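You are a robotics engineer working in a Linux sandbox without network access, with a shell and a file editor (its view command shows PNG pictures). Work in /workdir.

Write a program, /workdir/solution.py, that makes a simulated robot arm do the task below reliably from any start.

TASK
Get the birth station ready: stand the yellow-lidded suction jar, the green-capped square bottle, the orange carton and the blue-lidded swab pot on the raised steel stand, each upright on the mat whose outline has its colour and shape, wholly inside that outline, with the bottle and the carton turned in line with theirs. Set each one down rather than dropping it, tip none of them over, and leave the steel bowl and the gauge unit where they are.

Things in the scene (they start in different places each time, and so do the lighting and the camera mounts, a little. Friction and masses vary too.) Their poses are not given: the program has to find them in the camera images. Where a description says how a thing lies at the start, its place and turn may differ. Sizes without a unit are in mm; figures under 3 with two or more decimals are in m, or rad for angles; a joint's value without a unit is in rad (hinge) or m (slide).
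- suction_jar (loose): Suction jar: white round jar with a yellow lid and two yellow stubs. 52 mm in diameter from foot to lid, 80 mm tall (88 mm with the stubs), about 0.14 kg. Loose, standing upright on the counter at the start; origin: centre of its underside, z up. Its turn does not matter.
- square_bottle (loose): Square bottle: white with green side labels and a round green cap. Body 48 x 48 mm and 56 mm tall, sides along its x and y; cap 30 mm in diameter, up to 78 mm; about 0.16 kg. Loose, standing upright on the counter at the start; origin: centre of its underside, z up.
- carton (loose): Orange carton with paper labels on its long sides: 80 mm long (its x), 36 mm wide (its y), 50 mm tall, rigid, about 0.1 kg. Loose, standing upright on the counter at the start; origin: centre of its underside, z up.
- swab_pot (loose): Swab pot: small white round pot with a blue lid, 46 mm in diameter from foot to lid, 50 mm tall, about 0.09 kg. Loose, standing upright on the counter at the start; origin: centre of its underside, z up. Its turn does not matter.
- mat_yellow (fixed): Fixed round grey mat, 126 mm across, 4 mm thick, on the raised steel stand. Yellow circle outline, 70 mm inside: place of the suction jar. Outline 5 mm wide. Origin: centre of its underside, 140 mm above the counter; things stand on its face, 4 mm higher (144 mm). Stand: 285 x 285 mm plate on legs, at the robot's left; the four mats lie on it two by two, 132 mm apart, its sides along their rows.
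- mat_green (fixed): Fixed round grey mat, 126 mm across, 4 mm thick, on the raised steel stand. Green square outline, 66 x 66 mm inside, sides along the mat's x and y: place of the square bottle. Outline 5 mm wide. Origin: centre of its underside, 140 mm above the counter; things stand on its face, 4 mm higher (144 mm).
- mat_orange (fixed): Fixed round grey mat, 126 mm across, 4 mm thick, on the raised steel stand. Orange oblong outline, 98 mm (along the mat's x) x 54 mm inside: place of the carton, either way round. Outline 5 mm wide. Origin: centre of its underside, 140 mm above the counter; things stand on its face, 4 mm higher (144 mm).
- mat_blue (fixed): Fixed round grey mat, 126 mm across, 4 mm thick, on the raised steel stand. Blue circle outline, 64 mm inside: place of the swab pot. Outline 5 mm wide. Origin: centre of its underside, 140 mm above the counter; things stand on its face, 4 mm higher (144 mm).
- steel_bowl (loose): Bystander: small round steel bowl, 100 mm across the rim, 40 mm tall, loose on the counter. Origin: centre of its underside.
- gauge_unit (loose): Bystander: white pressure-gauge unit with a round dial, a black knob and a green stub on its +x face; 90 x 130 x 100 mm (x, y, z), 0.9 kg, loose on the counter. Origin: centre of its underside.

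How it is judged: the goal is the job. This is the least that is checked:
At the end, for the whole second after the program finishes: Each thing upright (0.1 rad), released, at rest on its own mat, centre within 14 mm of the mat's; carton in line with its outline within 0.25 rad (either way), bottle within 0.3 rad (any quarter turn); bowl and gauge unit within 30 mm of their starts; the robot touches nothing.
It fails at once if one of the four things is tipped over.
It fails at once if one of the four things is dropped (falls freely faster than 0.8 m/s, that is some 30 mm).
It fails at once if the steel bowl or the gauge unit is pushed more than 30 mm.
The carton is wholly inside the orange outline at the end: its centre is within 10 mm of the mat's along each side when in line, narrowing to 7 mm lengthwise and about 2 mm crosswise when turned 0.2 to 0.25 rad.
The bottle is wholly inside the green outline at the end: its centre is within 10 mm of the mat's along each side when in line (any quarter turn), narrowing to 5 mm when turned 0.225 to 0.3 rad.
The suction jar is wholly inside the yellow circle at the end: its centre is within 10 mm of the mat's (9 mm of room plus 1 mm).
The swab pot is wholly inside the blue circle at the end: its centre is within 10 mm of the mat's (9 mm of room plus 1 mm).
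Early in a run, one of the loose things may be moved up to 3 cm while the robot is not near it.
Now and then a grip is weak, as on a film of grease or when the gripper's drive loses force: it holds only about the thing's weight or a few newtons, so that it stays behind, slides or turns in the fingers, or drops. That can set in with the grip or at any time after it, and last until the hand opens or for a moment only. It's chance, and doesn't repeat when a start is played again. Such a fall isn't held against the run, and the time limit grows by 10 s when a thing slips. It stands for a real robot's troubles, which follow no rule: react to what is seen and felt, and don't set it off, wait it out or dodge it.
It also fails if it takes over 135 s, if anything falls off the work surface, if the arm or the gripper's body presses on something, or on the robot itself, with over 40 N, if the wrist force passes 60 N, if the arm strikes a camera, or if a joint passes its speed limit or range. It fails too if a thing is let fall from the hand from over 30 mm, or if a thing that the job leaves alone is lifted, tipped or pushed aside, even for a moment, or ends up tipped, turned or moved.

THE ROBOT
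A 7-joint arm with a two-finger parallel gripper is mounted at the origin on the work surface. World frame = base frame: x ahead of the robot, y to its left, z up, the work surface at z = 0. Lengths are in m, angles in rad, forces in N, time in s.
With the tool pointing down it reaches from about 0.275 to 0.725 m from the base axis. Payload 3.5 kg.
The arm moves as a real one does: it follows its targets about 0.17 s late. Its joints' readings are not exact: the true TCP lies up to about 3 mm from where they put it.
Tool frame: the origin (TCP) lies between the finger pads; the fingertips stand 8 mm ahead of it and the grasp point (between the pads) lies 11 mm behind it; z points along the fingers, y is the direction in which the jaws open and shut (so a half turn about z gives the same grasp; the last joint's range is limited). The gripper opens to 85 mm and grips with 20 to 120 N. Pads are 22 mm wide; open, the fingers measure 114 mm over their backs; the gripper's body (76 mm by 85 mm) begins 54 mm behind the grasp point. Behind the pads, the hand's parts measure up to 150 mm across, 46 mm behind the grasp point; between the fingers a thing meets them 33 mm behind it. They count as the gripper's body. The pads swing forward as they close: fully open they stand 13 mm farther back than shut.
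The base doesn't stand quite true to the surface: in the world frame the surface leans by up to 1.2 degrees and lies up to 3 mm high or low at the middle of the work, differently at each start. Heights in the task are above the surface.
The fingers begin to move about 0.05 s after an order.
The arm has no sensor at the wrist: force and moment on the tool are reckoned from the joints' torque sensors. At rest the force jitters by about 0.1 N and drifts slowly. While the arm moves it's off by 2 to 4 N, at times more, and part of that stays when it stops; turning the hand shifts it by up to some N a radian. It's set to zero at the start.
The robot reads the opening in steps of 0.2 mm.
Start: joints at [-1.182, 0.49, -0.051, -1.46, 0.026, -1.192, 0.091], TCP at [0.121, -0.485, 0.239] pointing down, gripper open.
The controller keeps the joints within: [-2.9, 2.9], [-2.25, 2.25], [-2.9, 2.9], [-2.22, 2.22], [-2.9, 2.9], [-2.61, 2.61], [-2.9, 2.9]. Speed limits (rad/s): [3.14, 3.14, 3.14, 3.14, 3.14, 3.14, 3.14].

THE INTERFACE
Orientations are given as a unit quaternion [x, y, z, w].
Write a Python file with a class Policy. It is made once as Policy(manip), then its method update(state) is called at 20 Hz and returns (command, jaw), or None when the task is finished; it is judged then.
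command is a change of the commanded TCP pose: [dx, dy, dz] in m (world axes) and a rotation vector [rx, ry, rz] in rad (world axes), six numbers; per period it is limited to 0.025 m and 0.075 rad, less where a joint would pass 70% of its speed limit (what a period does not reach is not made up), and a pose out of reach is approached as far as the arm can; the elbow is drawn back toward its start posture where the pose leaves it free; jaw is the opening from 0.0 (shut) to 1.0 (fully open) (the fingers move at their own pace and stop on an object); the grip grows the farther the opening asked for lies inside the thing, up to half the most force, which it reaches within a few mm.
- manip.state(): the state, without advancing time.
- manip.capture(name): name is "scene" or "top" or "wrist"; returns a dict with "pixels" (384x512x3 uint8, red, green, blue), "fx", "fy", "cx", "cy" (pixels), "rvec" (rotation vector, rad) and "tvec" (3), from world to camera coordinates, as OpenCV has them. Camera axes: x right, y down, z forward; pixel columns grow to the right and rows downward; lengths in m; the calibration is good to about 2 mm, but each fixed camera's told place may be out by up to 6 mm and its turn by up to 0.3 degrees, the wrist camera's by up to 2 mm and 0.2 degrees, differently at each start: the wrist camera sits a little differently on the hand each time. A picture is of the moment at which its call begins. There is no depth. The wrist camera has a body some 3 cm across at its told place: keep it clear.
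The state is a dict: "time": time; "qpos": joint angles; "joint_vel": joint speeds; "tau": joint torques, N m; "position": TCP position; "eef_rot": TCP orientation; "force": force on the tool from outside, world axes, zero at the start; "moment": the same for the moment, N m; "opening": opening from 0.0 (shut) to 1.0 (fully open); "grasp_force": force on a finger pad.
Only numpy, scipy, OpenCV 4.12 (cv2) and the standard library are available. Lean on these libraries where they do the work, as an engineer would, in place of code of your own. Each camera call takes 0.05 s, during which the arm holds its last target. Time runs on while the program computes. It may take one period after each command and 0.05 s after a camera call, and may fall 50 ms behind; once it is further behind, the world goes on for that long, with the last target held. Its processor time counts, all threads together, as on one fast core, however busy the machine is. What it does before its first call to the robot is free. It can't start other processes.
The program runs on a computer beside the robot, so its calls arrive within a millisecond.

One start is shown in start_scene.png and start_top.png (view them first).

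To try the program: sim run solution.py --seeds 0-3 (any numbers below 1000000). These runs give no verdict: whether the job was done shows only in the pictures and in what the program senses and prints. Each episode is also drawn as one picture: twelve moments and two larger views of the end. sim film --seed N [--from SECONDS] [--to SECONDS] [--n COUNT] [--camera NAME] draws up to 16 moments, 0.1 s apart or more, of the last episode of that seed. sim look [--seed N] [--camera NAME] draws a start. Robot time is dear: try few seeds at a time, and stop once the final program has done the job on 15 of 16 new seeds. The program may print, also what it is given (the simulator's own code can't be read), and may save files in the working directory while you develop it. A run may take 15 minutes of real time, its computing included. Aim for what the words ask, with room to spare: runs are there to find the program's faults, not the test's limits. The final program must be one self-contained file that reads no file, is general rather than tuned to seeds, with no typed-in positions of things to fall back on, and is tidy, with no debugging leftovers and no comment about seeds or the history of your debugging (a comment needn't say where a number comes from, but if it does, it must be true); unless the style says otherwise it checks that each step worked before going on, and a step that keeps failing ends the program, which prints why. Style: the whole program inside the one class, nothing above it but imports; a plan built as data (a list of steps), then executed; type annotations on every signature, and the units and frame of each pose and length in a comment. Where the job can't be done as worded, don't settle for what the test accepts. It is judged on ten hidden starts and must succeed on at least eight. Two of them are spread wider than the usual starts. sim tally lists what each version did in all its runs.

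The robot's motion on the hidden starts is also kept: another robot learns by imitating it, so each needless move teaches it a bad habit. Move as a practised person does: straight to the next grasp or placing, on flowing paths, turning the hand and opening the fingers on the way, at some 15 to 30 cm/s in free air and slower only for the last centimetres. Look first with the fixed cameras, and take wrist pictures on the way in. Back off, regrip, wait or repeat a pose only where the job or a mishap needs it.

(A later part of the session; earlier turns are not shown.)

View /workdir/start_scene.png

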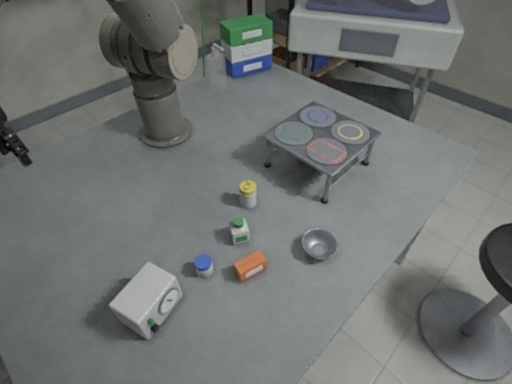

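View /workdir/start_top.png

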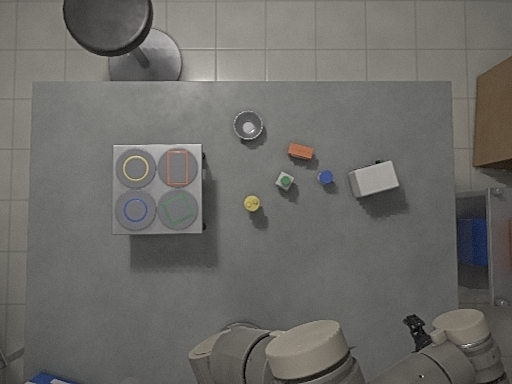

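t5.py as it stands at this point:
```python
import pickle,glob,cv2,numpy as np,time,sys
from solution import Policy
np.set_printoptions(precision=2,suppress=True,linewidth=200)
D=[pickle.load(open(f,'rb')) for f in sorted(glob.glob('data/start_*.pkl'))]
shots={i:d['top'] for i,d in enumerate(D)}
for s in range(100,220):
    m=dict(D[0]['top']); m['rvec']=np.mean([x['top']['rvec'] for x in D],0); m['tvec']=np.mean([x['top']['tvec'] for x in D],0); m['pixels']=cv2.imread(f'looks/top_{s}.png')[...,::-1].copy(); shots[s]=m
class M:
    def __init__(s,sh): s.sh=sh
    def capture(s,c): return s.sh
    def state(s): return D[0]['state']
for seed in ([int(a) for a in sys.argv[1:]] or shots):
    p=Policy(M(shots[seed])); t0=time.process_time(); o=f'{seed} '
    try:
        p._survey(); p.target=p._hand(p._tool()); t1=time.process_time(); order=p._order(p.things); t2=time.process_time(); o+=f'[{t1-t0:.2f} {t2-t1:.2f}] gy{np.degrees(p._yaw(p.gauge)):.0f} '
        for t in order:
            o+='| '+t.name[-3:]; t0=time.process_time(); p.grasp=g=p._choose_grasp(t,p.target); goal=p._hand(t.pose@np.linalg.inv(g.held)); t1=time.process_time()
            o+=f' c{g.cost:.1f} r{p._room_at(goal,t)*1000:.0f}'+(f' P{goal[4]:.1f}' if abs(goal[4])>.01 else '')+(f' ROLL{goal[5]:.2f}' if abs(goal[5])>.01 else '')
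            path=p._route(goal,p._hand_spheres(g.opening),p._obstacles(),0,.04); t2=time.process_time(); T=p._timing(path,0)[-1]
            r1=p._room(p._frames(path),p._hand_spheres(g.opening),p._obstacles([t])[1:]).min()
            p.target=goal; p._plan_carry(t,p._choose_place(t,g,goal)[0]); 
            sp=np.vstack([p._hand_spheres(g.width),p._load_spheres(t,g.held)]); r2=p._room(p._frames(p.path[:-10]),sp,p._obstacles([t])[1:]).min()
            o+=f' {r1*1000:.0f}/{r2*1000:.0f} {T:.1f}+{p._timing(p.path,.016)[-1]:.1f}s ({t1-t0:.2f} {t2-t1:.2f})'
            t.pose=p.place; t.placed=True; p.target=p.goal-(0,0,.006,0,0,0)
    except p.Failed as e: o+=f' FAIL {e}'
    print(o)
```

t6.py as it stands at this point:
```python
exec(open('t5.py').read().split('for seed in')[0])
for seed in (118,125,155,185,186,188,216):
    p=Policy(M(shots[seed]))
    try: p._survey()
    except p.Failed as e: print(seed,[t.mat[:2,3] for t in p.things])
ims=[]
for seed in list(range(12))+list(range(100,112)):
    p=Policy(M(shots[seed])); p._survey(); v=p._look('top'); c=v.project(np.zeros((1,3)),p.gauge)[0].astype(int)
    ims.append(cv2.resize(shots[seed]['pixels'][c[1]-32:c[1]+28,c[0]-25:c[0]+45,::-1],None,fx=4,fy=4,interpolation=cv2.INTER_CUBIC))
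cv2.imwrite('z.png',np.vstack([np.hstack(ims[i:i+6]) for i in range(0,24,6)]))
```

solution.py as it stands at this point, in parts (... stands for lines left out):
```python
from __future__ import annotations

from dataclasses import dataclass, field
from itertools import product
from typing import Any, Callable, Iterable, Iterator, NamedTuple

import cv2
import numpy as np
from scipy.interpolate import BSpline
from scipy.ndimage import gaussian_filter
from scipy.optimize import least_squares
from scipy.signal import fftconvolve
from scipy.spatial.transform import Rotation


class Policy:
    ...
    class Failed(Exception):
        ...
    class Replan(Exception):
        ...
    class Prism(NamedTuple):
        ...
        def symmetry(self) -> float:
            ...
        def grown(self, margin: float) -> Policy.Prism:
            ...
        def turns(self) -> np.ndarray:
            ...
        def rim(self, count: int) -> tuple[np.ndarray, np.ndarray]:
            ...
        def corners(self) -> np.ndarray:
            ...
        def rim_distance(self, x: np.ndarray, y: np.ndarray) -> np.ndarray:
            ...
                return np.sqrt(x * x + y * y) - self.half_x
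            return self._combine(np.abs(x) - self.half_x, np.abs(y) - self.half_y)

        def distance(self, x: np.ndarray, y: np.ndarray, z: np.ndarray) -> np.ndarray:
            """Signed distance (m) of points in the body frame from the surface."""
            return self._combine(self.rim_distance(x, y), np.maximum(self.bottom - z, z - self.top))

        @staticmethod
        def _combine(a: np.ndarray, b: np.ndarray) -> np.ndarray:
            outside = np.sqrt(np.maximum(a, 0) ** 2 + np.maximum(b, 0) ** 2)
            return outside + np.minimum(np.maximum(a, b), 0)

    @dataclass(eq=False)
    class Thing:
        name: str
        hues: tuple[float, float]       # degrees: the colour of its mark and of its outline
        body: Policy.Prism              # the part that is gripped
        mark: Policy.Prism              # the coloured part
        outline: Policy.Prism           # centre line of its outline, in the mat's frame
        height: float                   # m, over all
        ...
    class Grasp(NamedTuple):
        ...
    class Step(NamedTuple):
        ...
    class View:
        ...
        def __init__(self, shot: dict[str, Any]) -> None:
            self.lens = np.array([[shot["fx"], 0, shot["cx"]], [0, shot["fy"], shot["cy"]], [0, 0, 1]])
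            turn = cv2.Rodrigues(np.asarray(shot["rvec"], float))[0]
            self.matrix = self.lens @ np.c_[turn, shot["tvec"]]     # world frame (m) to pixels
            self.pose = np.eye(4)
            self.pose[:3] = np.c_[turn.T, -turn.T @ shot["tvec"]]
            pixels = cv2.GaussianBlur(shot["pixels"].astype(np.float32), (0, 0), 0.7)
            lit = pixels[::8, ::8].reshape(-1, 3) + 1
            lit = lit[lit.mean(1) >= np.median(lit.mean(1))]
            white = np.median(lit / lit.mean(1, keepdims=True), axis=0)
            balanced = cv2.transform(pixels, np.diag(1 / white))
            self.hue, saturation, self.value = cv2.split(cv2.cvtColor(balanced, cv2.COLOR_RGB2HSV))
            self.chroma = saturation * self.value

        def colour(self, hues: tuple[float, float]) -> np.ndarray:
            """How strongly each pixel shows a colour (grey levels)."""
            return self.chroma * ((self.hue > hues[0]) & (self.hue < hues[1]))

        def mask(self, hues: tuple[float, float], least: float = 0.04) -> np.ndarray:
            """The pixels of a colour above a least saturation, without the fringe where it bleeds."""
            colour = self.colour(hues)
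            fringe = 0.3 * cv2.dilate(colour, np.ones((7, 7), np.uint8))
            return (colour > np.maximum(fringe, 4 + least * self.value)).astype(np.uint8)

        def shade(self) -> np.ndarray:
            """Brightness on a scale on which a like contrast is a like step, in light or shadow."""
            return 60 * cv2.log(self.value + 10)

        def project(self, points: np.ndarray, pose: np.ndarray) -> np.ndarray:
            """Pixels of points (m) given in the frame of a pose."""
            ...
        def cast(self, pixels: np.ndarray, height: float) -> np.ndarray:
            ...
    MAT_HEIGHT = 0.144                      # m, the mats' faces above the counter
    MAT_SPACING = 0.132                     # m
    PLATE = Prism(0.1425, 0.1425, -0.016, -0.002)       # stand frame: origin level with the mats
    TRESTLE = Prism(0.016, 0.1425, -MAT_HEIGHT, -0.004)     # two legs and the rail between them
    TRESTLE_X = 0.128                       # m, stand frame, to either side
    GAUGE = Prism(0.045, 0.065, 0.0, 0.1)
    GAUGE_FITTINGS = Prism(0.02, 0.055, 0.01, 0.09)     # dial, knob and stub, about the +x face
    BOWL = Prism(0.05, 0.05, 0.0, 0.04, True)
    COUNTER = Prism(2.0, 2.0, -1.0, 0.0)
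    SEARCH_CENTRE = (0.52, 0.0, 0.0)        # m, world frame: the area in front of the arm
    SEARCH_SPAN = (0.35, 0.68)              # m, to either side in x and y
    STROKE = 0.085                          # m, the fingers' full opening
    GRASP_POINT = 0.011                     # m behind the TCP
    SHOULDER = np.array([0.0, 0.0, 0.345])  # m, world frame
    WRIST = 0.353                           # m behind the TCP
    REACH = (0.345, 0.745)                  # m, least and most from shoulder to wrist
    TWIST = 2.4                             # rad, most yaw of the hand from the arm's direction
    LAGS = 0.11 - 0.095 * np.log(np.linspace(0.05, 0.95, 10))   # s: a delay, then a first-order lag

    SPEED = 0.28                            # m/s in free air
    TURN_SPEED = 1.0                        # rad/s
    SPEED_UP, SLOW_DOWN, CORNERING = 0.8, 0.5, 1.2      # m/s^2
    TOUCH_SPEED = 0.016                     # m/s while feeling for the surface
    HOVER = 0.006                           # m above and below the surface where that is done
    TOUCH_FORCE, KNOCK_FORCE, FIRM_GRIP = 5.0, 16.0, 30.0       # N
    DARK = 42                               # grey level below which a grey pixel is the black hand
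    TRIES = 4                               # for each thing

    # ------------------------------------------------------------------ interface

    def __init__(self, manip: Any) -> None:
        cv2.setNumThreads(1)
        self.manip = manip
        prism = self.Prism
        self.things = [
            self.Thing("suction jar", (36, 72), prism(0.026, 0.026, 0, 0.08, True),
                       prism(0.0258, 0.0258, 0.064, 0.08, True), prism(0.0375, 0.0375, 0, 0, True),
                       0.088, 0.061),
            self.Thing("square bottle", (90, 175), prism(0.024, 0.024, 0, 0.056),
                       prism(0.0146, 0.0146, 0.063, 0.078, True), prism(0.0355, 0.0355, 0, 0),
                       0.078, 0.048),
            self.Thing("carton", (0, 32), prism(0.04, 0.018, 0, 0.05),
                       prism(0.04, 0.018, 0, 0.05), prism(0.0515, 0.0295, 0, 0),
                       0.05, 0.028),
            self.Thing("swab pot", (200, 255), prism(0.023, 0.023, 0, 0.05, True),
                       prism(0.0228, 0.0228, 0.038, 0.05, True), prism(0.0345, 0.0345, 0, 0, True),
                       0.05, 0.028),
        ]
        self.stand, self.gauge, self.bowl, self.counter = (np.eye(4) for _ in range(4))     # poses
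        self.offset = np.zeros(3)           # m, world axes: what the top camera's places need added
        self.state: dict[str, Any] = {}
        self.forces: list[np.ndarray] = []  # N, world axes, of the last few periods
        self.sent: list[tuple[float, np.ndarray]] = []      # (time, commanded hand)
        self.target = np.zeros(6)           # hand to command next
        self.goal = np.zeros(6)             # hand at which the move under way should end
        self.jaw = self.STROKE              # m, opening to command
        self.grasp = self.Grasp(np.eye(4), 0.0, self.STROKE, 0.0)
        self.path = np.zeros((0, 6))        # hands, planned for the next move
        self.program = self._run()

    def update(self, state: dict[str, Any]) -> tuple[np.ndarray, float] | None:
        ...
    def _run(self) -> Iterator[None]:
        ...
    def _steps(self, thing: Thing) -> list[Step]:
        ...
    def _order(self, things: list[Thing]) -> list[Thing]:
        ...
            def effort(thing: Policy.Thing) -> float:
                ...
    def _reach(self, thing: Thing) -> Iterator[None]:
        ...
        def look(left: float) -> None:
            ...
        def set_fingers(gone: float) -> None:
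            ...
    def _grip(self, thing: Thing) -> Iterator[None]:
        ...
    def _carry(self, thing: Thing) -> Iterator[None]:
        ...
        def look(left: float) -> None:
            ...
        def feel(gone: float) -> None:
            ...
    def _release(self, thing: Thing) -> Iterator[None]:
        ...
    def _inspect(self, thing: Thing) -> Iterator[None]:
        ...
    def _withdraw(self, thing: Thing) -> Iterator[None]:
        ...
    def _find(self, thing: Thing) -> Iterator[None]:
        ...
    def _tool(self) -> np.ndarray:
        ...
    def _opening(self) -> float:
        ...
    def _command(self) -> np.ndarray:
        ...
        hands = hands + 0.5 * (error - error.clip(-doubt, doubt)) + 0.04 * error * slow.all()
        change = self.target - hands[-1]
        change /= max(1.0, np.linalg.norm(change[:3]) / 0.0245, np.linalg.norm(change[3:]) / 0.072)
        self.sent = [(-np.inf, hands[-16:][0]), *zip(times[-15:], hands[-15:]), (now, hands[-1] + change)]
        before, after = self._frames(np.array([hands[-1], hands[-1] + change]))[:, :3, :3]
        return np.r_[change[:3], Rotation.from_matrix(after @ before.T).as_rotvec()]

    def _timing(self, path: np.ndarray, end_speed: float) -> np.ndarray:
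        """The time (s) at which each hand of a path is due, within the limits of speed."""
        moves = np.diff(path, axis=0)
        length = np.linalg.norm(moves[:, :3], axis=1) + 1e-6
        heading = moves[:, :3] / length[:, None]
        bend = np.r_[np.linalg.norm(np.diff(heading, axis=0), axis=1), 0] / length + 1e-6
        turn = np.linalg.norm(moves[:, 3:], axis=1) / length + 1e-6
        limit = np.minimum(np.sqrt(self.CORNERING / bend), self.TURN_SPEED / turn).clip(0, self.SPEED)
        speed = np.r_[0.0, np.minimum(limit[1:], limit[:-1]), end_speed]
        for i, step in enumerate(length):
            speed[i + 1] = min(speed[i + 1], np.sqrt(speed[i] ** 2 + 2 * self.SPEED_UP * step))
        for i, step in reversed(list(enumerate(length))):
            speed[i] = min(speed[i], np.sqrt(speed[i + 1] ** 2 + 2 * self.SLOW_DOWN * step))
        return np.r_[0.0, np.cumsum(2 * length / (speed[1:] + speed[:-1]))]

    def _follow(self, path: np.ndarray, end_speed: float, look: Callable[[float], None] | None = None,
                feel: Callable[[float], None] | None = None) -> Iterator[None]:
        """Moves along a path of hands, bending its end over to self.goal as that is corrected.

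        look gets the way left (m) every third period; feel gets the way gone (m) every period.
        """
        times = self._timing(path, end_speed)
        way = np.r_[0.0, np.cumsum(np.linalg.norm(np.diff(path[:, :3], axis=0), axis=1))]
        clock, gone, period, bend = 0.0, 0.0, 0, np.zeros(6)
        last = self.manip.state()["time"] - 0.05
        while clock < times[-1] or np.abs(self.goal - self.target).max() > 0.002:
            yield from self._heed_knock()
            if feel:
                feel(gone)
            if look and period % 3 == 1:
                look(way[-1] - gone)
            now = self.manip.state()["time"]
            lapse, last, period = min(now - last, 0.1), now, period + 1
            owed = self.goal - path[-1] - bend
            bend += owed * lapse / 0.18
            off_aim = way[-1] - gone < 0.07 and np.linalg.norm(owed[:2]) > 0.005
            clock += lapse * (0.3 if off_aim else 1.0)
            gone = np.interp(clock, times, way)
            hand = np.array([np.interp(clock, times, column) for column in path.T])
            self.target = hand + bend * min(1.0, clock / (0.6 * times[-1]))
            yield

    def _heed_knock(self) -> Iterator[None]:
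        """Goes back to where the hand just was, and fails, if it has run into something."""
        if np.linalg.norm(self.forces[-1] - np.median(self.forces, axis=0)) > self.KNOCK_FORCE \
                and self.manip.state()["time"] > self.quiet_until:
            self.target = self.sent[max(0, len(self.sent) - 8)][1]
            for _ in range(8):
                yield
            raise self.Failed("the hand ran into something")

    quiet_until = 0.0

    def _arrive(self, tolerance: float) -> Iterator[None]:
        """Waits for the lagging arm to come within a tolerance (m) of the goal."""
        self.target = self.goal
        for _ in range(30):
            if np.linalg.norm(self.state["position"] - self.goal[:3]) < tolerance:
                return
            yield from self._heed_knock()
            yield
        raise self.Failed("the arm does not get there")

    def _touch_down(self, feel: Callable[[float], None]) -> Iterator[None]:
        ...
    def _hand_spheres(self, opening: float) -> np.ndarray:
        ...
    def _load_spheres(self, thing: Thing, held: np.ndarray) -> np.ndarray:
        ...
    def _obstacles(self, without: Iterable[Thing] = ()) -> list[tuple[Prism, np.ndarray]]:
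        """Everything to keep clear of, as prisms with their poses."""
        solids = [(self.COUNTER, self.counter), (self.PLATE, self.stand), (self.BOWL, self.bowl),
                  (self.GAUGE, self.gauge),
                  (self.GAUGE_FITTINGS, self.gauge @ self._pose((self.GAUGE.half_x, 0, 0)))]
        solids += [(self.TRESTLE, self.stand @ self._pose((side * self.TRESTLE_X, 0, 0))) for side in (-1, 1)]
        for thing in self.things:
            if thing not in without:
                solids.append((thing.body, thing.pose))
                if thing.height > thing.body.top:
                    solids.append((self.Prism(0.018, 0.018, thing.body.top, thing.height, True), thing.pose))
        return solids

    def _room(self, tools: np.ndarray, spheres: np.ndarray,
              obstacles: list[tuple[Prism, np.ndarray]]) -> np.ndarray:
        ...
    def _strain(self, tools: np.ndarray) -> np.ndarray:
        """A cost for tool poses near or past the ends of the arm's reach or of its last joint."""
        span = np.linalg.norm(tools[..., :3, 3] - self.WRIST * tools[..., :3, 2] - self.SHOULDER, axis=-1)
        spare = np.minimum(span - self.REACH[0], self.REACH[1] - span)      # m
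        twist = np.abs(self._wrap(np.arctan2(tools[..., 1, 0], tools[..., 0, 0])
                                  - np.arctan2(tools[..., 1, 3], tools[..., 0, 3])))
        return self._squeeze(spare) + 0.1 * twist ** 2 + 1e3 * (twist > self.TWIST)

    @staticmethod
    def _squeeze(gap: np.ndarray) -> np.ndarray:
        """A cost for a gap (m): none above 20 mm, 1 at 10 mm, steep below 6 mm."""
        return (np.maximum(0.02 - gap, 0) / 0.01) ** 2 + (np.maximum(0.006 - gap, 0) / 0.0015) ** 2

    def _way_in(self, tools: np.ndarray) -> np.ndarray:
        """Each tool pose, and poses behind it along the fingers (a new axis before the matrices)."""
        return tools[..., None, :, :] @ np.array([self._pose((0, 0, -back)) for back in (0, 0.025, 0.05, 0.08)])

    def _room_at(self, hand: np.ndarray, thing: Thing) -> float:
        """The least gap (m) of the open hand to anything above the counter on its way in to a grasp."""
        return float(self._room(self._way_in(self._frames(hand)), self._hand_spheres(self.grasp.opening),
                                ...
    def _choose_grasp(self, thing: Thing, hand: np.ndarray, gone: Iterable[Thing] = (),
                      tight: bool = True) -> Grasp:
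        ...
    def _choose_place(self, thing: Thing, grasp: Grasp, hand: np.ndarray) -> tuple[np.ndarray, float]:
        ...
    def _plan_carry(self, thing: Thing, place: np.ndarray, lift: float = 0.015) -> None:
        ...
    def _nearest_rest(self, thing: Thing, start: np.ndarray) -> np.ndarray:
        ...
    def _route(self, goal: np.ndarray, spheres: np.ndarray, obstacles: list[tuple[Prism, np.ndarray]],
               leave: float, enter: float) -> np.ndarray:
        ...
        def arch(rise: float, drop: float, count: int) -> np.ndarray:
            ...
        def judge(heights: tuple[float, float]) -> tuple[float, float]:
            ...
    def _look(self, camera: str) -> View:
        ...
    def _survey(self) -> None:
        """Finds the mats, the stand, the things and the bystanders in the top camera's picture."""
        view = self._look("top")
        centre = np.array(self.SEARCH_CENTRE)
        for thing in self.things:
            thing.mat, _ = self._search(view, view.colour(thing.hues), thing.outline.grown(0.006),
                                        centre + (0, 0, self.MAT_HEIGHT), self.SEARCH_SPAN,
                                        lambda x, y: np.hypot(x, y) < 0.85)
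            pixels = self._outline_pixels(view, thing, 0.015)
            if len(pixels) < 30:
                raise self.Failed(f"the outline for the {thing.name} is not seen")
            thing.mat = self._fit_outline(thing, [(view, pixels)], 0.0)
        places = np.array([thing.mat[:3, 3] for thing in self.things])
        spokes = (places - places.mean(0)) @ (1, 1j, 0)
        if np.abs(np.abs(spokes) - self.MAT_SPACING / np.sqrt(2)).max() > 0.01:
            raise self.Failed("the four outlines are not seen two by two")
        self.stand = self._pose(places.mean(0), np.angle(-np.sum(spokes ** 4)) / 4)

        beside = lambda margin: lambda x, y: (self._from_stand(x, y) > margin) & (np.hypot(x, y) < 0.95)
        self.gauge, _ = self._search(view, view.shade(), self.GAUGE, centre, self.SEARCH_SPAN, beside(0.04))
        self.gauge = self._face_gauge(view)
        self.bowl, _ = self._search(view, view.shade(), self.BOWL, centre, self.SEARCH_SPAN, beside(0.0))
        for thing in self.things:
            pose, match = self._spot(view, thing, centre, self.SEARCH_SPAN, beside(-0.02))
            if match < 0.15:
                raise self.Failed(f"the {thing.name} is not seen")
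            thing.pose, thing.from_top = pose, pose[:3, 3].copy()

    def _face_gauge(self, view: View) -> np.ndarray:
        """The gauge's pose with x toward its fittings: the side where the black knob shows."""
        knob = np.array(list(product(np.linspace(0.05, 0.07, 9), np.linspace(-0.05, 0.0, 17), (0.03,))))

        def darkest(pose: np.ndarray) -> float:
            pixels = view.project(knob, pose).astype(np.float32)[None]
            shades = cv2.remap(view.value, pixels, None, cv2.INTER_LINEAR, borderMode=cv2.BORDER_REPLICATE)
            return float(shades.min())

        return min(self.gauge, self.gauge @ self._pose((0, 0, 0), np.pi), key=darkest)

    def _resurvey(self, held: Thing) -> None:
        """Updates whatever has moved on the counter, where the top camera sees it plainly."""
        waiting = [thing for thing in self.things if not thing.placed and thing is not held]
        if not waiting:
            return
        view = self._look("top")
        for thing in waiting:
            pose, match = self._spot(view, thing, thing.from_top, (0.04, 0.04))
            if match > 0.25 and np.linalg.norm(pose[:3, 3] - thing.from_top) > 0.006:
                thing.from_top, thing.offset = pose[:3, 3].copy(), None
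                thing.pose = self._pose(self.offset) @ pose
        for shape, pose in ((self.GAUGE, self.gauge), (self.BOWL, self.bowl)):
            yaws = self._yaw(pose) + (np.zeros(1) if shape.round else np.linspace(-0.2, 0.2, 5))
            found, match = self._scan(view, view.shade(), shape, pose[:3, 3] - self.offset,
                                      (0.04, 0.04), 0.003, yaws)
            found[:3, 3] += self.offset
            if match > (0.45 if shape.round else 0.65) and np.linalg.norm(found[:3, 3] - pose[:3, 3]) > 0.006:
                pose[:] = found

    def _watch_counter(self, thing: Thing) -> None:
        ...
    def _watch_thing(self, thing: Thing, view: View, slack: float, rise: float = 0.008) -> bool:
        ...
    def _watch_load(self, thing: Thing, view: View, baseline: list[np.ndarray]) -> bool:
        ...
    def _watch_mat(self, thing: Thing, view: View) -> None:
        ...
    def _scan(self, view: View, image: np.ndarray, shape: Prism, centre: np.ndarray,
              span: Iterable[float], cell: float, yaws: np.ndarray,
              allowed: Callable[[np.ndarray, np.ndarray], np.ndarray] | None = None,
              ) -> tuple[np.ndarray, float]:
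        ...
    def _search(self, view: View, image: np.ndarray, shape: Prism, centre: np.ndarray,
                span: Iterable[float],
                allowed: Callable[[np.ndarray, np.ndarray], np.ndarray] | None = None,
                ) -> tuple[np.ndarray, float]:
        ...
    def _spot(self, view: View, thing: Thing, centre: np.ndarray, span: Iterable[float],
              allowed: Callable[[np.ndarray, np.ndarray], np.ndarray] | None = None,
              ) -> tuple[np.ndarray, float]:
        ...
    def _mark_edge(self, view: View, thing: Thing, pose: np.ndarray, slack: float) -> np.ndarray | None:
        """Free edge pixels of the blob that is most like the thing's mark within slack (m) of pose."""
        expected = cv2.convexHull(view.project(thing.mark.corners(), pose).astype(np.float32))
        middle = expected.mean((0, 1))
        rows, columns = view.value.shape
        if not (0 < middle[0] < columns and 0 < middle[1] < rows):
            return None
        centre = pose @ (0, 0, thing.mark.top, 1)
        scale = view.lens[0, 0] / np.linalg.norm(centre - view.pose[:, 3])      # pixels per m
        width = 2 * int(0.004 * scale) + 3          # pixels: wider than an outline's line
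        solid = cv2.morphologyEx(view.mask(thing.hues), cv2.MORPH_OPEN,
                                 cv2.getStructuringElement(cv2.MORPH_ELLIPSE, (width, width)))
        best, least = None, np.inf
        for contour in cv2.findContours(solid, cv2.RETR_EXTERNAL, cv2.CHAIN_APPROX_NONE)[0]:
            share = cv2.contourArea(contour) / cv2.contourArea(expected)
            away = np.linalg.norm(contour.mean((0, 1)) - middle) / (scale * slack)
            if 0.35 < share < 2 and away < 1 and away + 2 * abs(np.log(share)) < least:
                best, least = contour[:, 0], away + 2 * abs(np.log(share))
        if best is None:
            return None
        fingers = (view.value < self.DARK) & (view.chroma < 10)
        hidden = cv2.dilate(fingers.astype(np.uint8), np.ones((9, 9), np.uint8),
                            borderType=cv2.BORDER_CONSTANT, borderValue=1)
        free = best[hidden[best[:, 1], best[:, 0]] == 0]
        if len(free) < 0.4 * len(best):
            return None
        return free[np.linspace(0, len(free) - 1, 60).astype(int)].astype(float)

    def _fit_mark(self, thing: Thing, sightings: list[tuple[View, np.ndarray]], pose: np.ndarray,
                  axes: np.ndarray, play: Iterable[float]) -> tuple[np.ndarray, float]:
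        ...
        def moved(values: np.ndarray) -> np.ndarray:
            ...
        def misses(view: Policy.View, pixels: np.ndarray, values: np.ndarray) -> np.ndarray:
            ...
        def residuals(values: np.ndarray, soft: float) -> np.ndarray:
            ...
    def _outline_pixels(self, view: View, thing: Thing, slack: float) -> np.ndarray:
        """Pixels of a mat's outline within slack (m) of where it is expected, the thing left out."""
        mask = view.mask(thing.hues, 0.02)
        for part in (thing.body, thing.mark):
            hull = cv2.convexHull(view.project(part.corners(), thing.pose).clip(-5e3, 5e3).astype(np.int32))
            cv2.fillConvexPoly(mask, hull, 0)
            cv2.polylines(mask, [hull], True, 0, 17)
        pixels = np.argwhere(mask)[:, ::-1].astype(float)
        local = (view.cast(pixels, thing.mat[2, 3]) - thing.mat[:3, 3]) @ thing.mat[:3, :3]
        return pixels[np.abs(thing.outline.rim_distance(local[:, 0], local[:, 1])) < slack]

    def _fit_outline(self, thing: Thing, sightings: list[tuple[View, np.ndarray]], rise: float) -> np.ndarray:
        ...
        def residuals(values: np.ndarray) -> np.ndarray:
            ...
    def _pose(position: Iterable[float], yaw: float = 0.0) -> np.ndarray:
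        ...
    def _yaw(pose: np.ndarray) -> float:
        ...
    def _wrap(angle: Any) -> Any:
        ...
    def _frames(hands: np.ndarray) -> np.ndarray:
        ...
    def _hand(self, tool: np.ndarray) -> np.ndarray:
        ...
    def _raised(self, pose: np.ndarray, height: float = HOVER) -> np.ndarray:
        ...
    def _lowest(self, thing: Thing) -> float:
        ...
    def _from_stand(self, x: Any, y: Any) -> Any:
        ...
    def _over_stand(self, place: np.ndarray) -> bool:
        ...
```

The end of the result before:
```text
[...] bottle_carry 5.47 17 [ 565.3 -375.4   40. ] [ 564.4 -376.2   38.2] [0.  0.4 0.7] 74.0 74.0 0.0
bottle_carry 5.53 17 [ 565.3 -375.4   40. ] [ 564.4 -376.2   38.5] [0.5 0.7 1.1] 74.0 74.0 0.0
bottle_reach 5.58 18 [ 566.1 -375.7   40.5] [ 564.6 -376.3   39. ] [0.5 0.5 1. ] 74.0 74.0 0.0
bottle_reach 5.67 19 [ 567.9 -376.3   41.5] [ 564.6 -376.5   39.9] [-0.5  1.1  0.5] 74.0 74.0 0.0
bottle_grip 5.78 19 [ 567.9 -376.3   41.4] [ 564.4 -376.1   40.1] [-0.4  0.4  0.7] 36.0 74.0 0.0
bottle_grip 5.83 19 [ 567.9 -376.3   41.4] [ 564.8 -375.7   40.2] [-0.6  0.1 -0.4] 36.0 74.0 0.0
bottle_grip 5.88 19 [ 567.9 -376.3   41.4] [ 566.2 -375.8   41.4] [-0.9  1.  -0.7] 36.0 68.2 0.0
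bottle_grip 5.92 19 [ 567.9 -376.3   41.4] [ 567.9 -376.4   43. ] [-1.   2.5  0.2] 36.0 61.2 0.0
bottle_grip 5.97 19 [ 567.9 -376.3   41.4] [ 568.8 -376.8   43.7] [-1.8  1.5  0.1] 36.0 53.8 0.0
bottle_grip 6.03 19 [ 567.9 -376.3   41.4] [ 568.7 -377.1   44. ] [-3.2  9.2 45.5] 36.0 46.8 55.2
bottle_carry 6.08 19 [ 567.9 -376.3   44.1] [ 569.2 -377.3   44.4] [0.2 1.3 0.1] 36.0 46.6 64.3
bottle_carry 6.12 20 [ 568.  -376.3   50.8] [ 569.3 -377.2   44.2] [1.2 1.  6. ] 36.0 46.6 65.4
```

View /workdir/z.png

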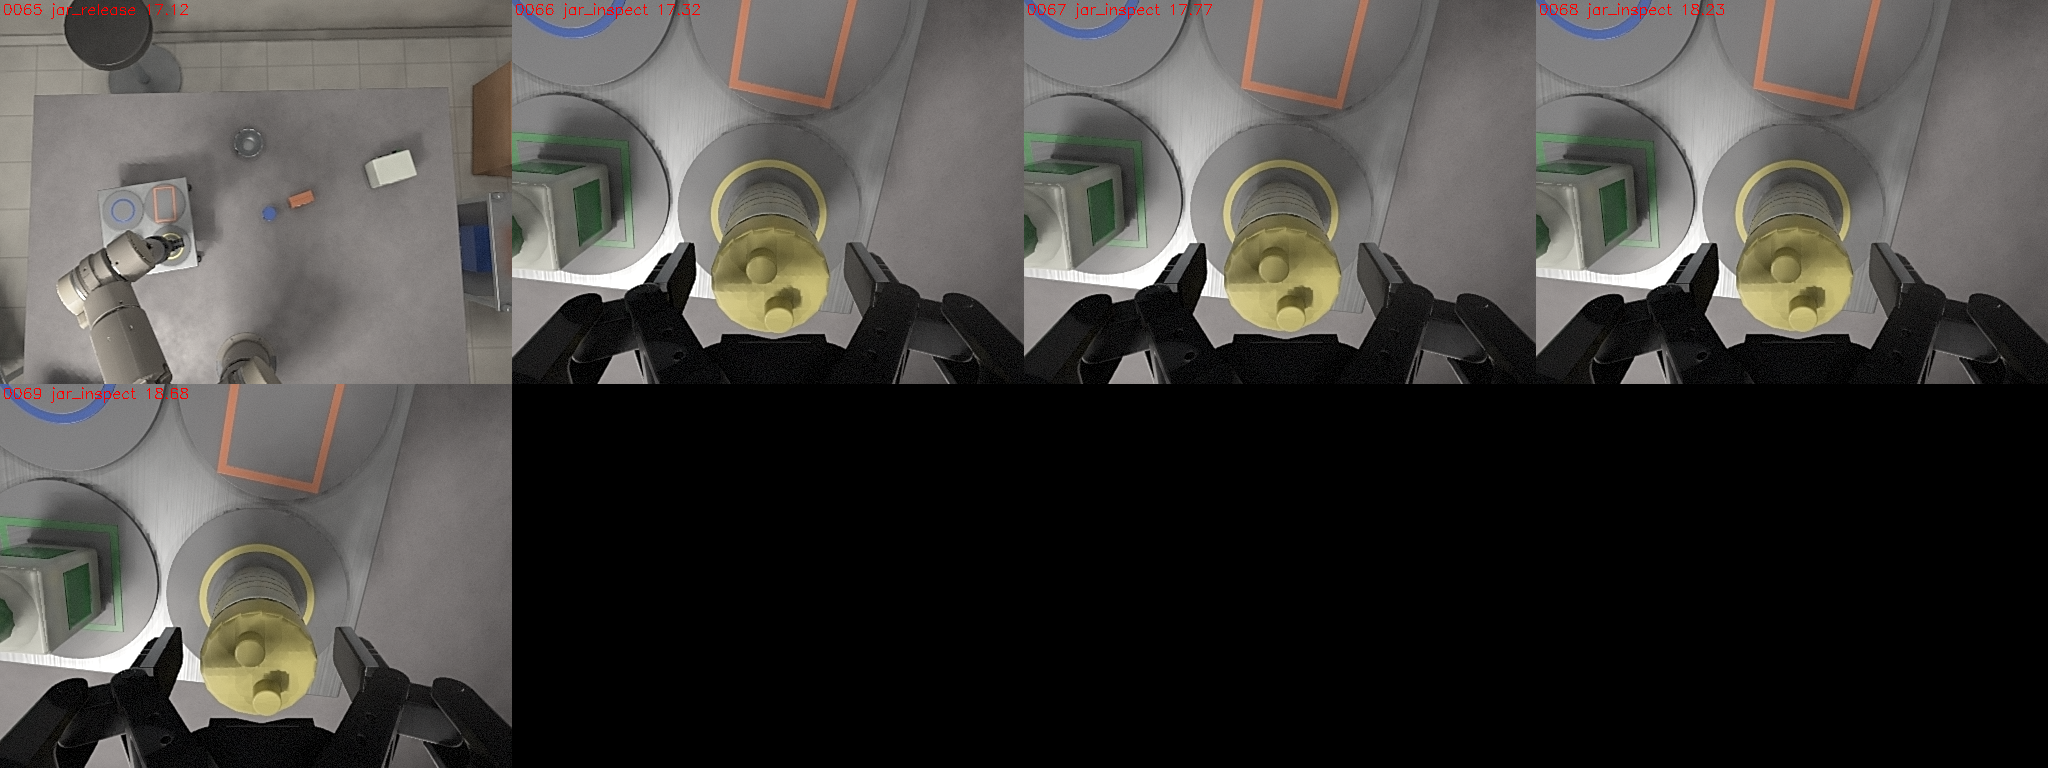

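```bash
cd /workdir; wc -l solution.py; cat > ed.py <<'E'
s=open('/workdir/solution.py').read()
def rep(a,b):
    global s
    assert s.count(a)==1,(s.count(a),a)
    s=s.replace(a,b)
def between(a,b,new):
    global s
    assert s.count(a)==1,(s.count(a),a)
    i=s.index(a); j=s.index(b,i); s=s[:i]+new+s[j:]
def save(): open('/workdir/solution.py','w').write(s)
E
python3 - <<'E'
exec(open('/workdir/ed.py').read())
rep('''            thing.mat, _ = self._search(view, view.colour(thing.hues), thing.outline.grown(0.006),
''','''            lines = cv2.morphologyEx(view.colour(thing.hues), cv2.MORPH_TOPHAT, self._disc(9))
            thing.mat, _ = self._search(view, lines, thing.outline.grown(0.005),
''')
between("        knob = np.array(","        return min(self.gauge",'''        knob = np.array(list(product(np.linspace(0.05, 0.07, 9), np.linspace(-0.06, 0.0, 17), (0.03, 0.06))))
        specks = cv2.morphologyEx(view.shade(), cv2.MORPH_BLACKHAT, self._disc(9))

        def speck(pose: np.ndarray) -> float:
            pixels = view.project(knob, pose).astype(np.float32)[None]
            return float(cv2.remap(specks, pixels, None, cv2.INTER_LINEAR).max())

''')
rep("return min(self.gauge, self.gauge @ self._pose((0, 0, 0), np.pi), key=darkest)","return max(self.gauge, self.gauge @ self._pose((0, 0, 0), np.pi), key=speck)")
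rep('''        solid = cv2.morphologyEx(view.mask(thing.hues), cv2.MORPH_OPEN,
                                 cv2.getStructuringElement(cv2.MORPH_ELLIPSE, (width, width)))
''','''        solid = cv2.morphologyEx(view.mask(thing.hues, 0.12), cv2.MORPH_OPEN, self._disc(width))
''')
rep("least: float = 0.04","least: float")
rep('''        free = best[hidden''','''        rim = thing.outline.rim(24)[0]
        line = view.project(np.c_[rim, np.zeros(len(rim))], thing.mat)
        if np.abs(line).max() < 5e3:        # the outline has the mark's colour and may run into it
            cv2.polylines(hidden, [line.astype(np.int32)], True, 1, 16)
        free = best[hidden''')
rep("len(free) < 0.4 * len(best)","len(free) < 0.25 * len(best)")
rep('''    @staticmethod
    def _pose(''','''    @staticmethod
    def _disc(width: int) -> np.ndarray:
        """A round structuring element of a width (pixels)."""
        return cv2.getStructuringElement(cv2.MORPH_ELLIPSE, (width, width))

    @staticmethod
    def _pose(''')
rep("5.0, 16.0, 30.0","5.0, 16.0, 45.0")
between("    def _heed_knock","    def _arrive",'''    def _heed_knock(self) -> Iterator[None]:
        """Goes back to where the hand just was, and fails, if it has run into something."""
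        if np.linalg.norm(self.forces[-1] - np.median(self.forces, axis=0)) > self.KNOCK_FORCE:
            self.target = self.sent[max(0, len(self.sent) - 8)][1]
            for _ in range(8):
                yield
            raise self.Failed("the hand ran into something")

''')
rep('''            yield from self._heed_knock()
            if feel:''','''            if clock > 0.6:         # until then the force of gripping or setting down is fading
                yield from self._heed_knock()
            if feel:''')
rep('''            yield from self._heed_knock()
            yield
''','''            yield from self._heed_knock()
            yield
''')
between("    def _timing","        moves = ",'''    def _timing(self, path: np.ndarray, end_speed: float) -> CubicHermiteSpline:
        """The way gone (m) along a path of hands against time (s), within the limits of speed."""
''')
rep("        return np.r_[0.0, np.cumsum(2 * length / (speed[1:] + speed[:-1]))]","""        times = np.r_[0.0, np.cumsum(2 * length / (speed[1:] + speed[:-1]))]
        return CubicHermiteSpline(times, np.r_[0.0, np.cumsum(length)], speed)""")
rep("import BSpline","import BSpline, CubicHermiteSpline")
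rep('''        times = self._timing(path, end_speed)
        way = np.r_[0.0, np.cumsum(np.linalg.norm(np.diff(path[:, :3], axis=0), axis=1))]
''','''        timing = self._timing(path, end_speed)
        way, duration = timing(timing.x), timing.x[-1]
''')
rep("while clock < times[-1]","while clock < duration")
rep('''            gone = np.interp(clock, times, way)
            hand = np.array([np.interp(clock, times, column) for column in path.T])
            self.target = hand + bend * min(1.0, clock / (0.6 * times[-1]))''','''            gone = float(timing(min(clock, duration)))
            hand = np.array([np.interp(gone, way, column) for column in path.T])
            self.target = hand + bend * min(1.0, clock / (0.6 * duration))''')
save()
E
sed -i 's/_timing(path,0)\[-1\]/_timing(path,0).x[-1]/; s/,.016)\[-1\]/,.016).x[-1]/' t5.py
OMP_NUM_THREADS=1 python3 t5.py > o.txt; grep FAIL o.txt; grep -E 'gy-?1[0-9][0-9]' o.txt | cut -c1-30
```

```text
1051 solution.py
118  FAIL the four outlines are not seen two by two
125  FAIL the outline for the square bottle is not seen
185  FAIL the four outlines are not seen two by two
186  FAIL the four outlines are not seen two by two
216  FAIL the outline for the suction jar is not seen
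4 [0.29 0.11] gy160 | jar c0.2
112 [0.27 0.10] gy177 | pot c0
121 [0.41 0.22] gy170 | tle c0
122 [0.25 0.25] gy178 | tle c0
123 [0.24 0.10] gy155 | tle c0
137 [0.29 0.14] gy168 | jar c0
149 [0.35 0.13] gy157 | pot c0
174 [0.22 0.05] gy165 | pot c0
182 [0.20 0.08] gy160 | jar c0
```

```bash
cd /workdir; cat > t6.py <<'E'
exec(open('t5.py').read().split('for seed in')[0])
ims=[]
for seed,k in ((118,0),(125,1),(185,0),(216,0)):
    p=Policy(M(shots[seed])); v=p._look('top'); t=p.things[k]
    ims.append(np.hstack([shots[seed]['pixels'][100:300,80:440,::-1],cv2.cvtColor((v.colour(t.hues)*8).clip(0,255).astype(np.uint8),cv2.COLOR_GRAY2BGR)[100:300,80:440]]))
    m=(v.chroma>7)[130:260,120:290]; print(np.histogram(v.hue[130:260,120:290][m],np.arange(0,361,10))[0])
a=np.vstack([np.hstack(ims[:2]),np.hstack(ims[2:])])
ims=[]
for seed in (4,112,121,122,123,137):
    p=Policy(M(shots[seed])); p._survey(); v=p._look('top'); c=v.project(np.zeros((1,3)),p.gauge)[0].astype(int)
    im=shots[seed]['pixels'][...,::-1].copy()
    for g in (p.gauge@p._pose((0,0,0),np.pi),):
      for q in v.project(np.array([[.06,y,z] for y in (-.06,0) for z in (.03,.06)]),g).round().astype(int): im[q[1],q[0]]=(0,0,255)
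    ims.append(cv2.resize(im[c[1]-32:c[1]+28,c[0]-20:c[0]+40],None,fx=4,fy=4,interpolation=cv2.INTER_CUBIC))
cv2.imwrite('z.png',np.vstack([a,np.hstack(ims)]))
E
python3 t6.py; grep -c "def " solution.py; grep "def " solution.py | sort | uniq -d
```

View /workdir/z.png

```text
[496  86 320  36   0   0   0   0   0   0   5  26  78 184 134   0   0   0   0   0   0   0   0 174 196 122 125  44   0   0   0  19  55  63 102 123]
[ 382   26   87  336   75    0    0    0    0    0    0    0   44   25    0    0    0    0    0    0    0    0  228  202  192  116  102 1046  488   11    7   15   47   84   95  156]
[226 825  93 377   0   0   0   0   0   7  15  30 268  73   0   0   0   0   0   0   0   0   0 249 142   4   0   0   0   0   0   0   0   0   2  58]
[ 455  477  390   35    0    0    0    0    0    0    0    0    0  257   27    0    0    0    0    0    0    0  246  157  194  109  107  200 2062  155   20   49   90   74  120  155]
84
        def look(left: float) -> None:
```

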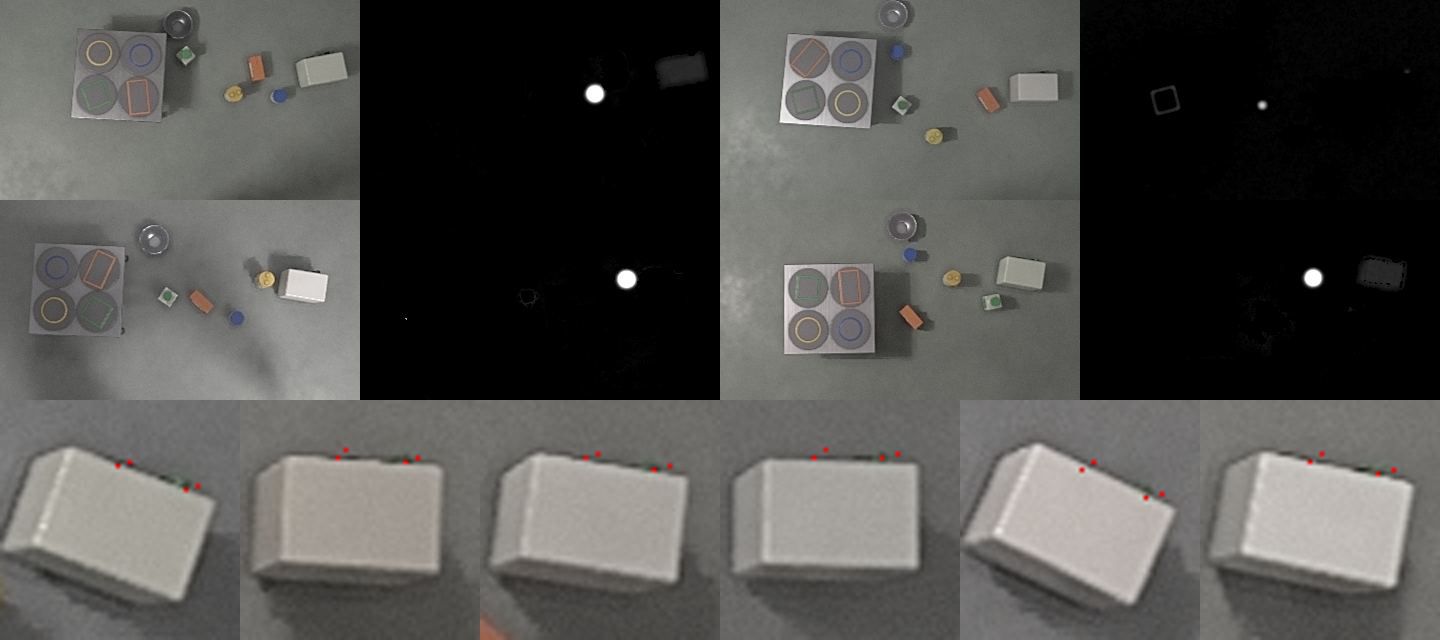

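```bash
cd /workdir; cat > t7.py <<'E'
exec(open('t5.py').read().split('for seed in')[0])
Hs=[]
for seed in shots:
    p=Policy(M(shots[seed]))
    try: p._survey()
    except p.Failed: continue
    v=p._look('top'); r=[]
    for t in p.things:
        q=v.project(np.array([[0,0,t.mark.top]]),t.pose)[0].round().astype(int); r+= [v.hue[q[1],q[0]],v.chroma[q[1],q[0]]/v.value[q[1],q[0]]]
    Hs.append(r)
print(np.percentile(Hs,[0,3,50,97,100],axis=0))
E
python3 t7.py
```

```text
[[ 40.81   0.38 123.03   0.23  14.71   0.35 223.33   0.27]
 [ 41.83   0.41 125.96   0.25  15.13   0.43 223.76   0.37]
 [ 47.58   0.46 129.79   0.32  18.53   0.51 225.71   0.49]
 [ 54.66   0.51 133.     0.36  21.55   0.55 228.66   0.54]
 [ 58.28   0.55 135.33   0.42  22.72   0.56 229.82   0.58]]
```

```bash
cd /workdir; python3 - <<'E'
exec(open('/workdir/ed.py').read())
rep("(36, 72)","(32, 70)"); rep("(90, 175)","(90, 170)"); rep("(0, 32)","(2, 32)"); rep("(200, 255)","(200, 252)")
rep('''            balanced = cv2.transform(pixels, np.diag(1 / white))
            self.hue, saturation, self.value = cv2.split(cv2.cvtColor(balanced, cv2.COLOR_RGB2HSV))''','''            self.rgb = cv2.transform(pixels, np.diag(1 / white))
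            self.hue, saturation, self.value = cv2.split(cv2.cvtColor(self.rgb, cv2.COLOR_RGB2HSV))''')
between("        def mask(self","        def shade(",'''        def lines(self, hues: tuple[float, float], width: int) -> np.ndarray:
            """How much more lines under a width (pixels) show a colour than what lies beside them."""
            tint = cv2.transform(self.rgb, np.cos(np.radians(np.mean(hues) - np.array([[0, 120, 240]]))))
            return cv2.morphologyEx(tint, cv2.MORPH_TOPHAT, np.ones((width, width), np.uint8))

''')
rep('''            lines = cv2.morphologyEx(view.colour(thing.hues), cv2.MORPH_TOPHAT, self._disc(9))
            thing.mat, _ = self._search(view, lines, thing.outline.grown(0.005),
                                        centre + (0, 0, self.MAT_HEIGHT), self.SEARCH_SPAN,
                                        lambda x, y: np.hypot(x, y) < 0.85)
''','''            thing.mat, _ = self._search(view, view.lines(thing.hues, 9), thing.outline.grown(0.005),
                                        centre + (0, 0, self.MAT_HEIGHT), self.SEARCH_SPAN, free)
''')
rep('''        centre = np.array(self.SEARCH_CENTRE)
        for thing''','''        centre = np.array(self.SEARCH_CENTRE)
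        found: list[np.ndarray] = []        # m, world frame: the mats so far

        def free(x: np.ndarray, y: np.ndarray) -> np.ndarray:
            spacings = [np.hypot(x - place[0], y - place[1]) / self.MAT_SPACING for place in found]
            return np.all([np.hypot(x, y) < 0.85] + [np.abs(each - 1.2) < 0.35 for each in spacings], axis=0)

        for thing''')
rep('''        for thing in self.things:
            thing.mat, _''','''        for thing in sorted(self.things, key=lambda each: -each.outline.half_x):      # the largest first
            thing.mat, _''')
rep('''[(view, pixels)], 0.0)
        places = np.array([thing.mat[:3, 3] for thing in self.things])
''','''[(view, pixels)], 0.0)
            found.append(thing.mat[:3, 3])
        places = np.array(found)
''')
rep("view.mask(thing.hues, 0.12)","self._mask(view.colour(thing.hues), 0.3, 4 + 0.12 * view.value)")
rep('''        solid = cv2.morphologyEx(self._mask(view.colour(thing.hues), 0.3, 4 + 0.12 * view.value), cv2.MORPH_OPEN, self._disc(width))
''','''        solid = cv2.morphologyEx(self._mask(view.colour(thing.hues), 0.3, 4 + 0.12 * view.value),
                                 cv2.MORPH_OPEN, self._disc(width))
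''')
rep("        mask = view.mask(thing.hues, 0.02)\n","""        scale = view.lens[0, 0] / (view.pose[2, 3] - thing.mat[2, 3])       # pixels per m
        mask = self._mask(view.lines(thing.hues, 2 * int(0.005 * min(scale, 2000)) + 9), 0.5, 4.5)
""")
rep('''    @staticmethod
    def _disc(''','''    @staticmethod
    def _mask(strength: np.ndarray, share: float, least: Any) -> np.ndarray:
        """The pixels stronger than a least value and than a share of the strongest nearby."""
        nearby = cv2.dilate(strength, np.ones((7, 7), np.uint8))
        return (strength > np.maximum(share * nearby, least)).astype(np.uint8)

    @staticmethod
    def _disc(''')
between("    def _face_gauge","    def _resurvey",'''    def _face_gauge(self, views: list[View]) -> np.ndarray:
        """The gauge's pose with x toward its fittings: the side on which the black knob shows."""
        knob = np.array(list(product((0.05, 0.055, 0.06), np.linspace(-0.05, 0, 17), np.linspace(0.02, 0.07, 9))))

        def speck(view: Policy.View, pose: np.ndarray) -> float:
            if (np.linalg.inv(pose) @ view.pose)[0, 3] < self.GAUGE.half_x:     # that side is hidden
                return 25.0
            specks = cv2.morphologyEx(view.shade(), cv2.MORPH_BLACKHAT, self._disc(11))
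            pixels = view.project(knob, pose).astype(np.float32)[None]
            return float(cv2.remap(specks, pixels, None, cv2.INTER_LINEAR).max())

        return max(self.gauge, self.gauge @ self._pose((0, 0, 0), np.pi),
                   key=lambda pose: sum(speck(view, pose) for view in views))

''')
rep("self._face_gauge(view)",'self._face_gauge([view, self._look("scene")])')
save()
E
cat > t7.py <<'E'
exec(open('t5.py').read().split('for seed in')[0])
class M2(M):
    def capture(s,c): return D[s.i][c] if s.i<12 else s.sh
R=[]
for seed in shots:
    m=M2(shots[seed]); m.i=seed; p=Policy(m)
    try: p._survey()
    except p.Failed as e: print(seed,e); continue
    R.append([np.linalg.norm(t.mat[:3,3]-p.stand[:3,3])*1e3 for t in p.things])
    if seed<12:
      o=[]
      for c in ('top','scene'):
        v=p._look(c); sp=cv2.morphologyEx(v.shade(), cv2.MORPH_BLACKHAT, p._disc(11))
        import itertools
        knob = np.array(list(itertools.product((0.05, 0.055, 0.06), np.linspace(-0.05, 0, 17), np.linspace(0.02, 0.07, 9))))
        for g in (p.gauge,p.gauge@p._pose((0,0,0),np.pi)): o.append(cv2.remap(sp,v.project(knob,g).astype(np.float32)[None],None,1).max())
      print(seed,round(np.degrees(p._yaw(p.gauge))),np.array(o))
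R=np.array(R); print(np.abs(R-R.mean(1,keepdims=True)).max(0))
E
python3 t7.py
```

```text
0 12 [75.31  7.3  28.69  0.62]
1 15 [62.53 13.23 39.68  4.96]
2 -20 [51.09 15.23 55.8   0.34]
3 0 [48.59  7.24 50.46  3.48]
4 -20 [14.26 37.98 53.09  4.88]
5 7 [35.64 24.61 60.04  0.73]
6 0 [36.3   8.35 57.75  0.64]
7 5 [49.05 19.   42.62  0.76]
8 20 [76.04  6.75 31.42  1.5 ]
9 -3 [24.    9.41 44.09  0.78]
10 5 [58.02  7.7  58.93  2.24]
11 -5 [42.06 12.27 49.36  1.64]
[0.66 0.5  0.45 0.35]
```

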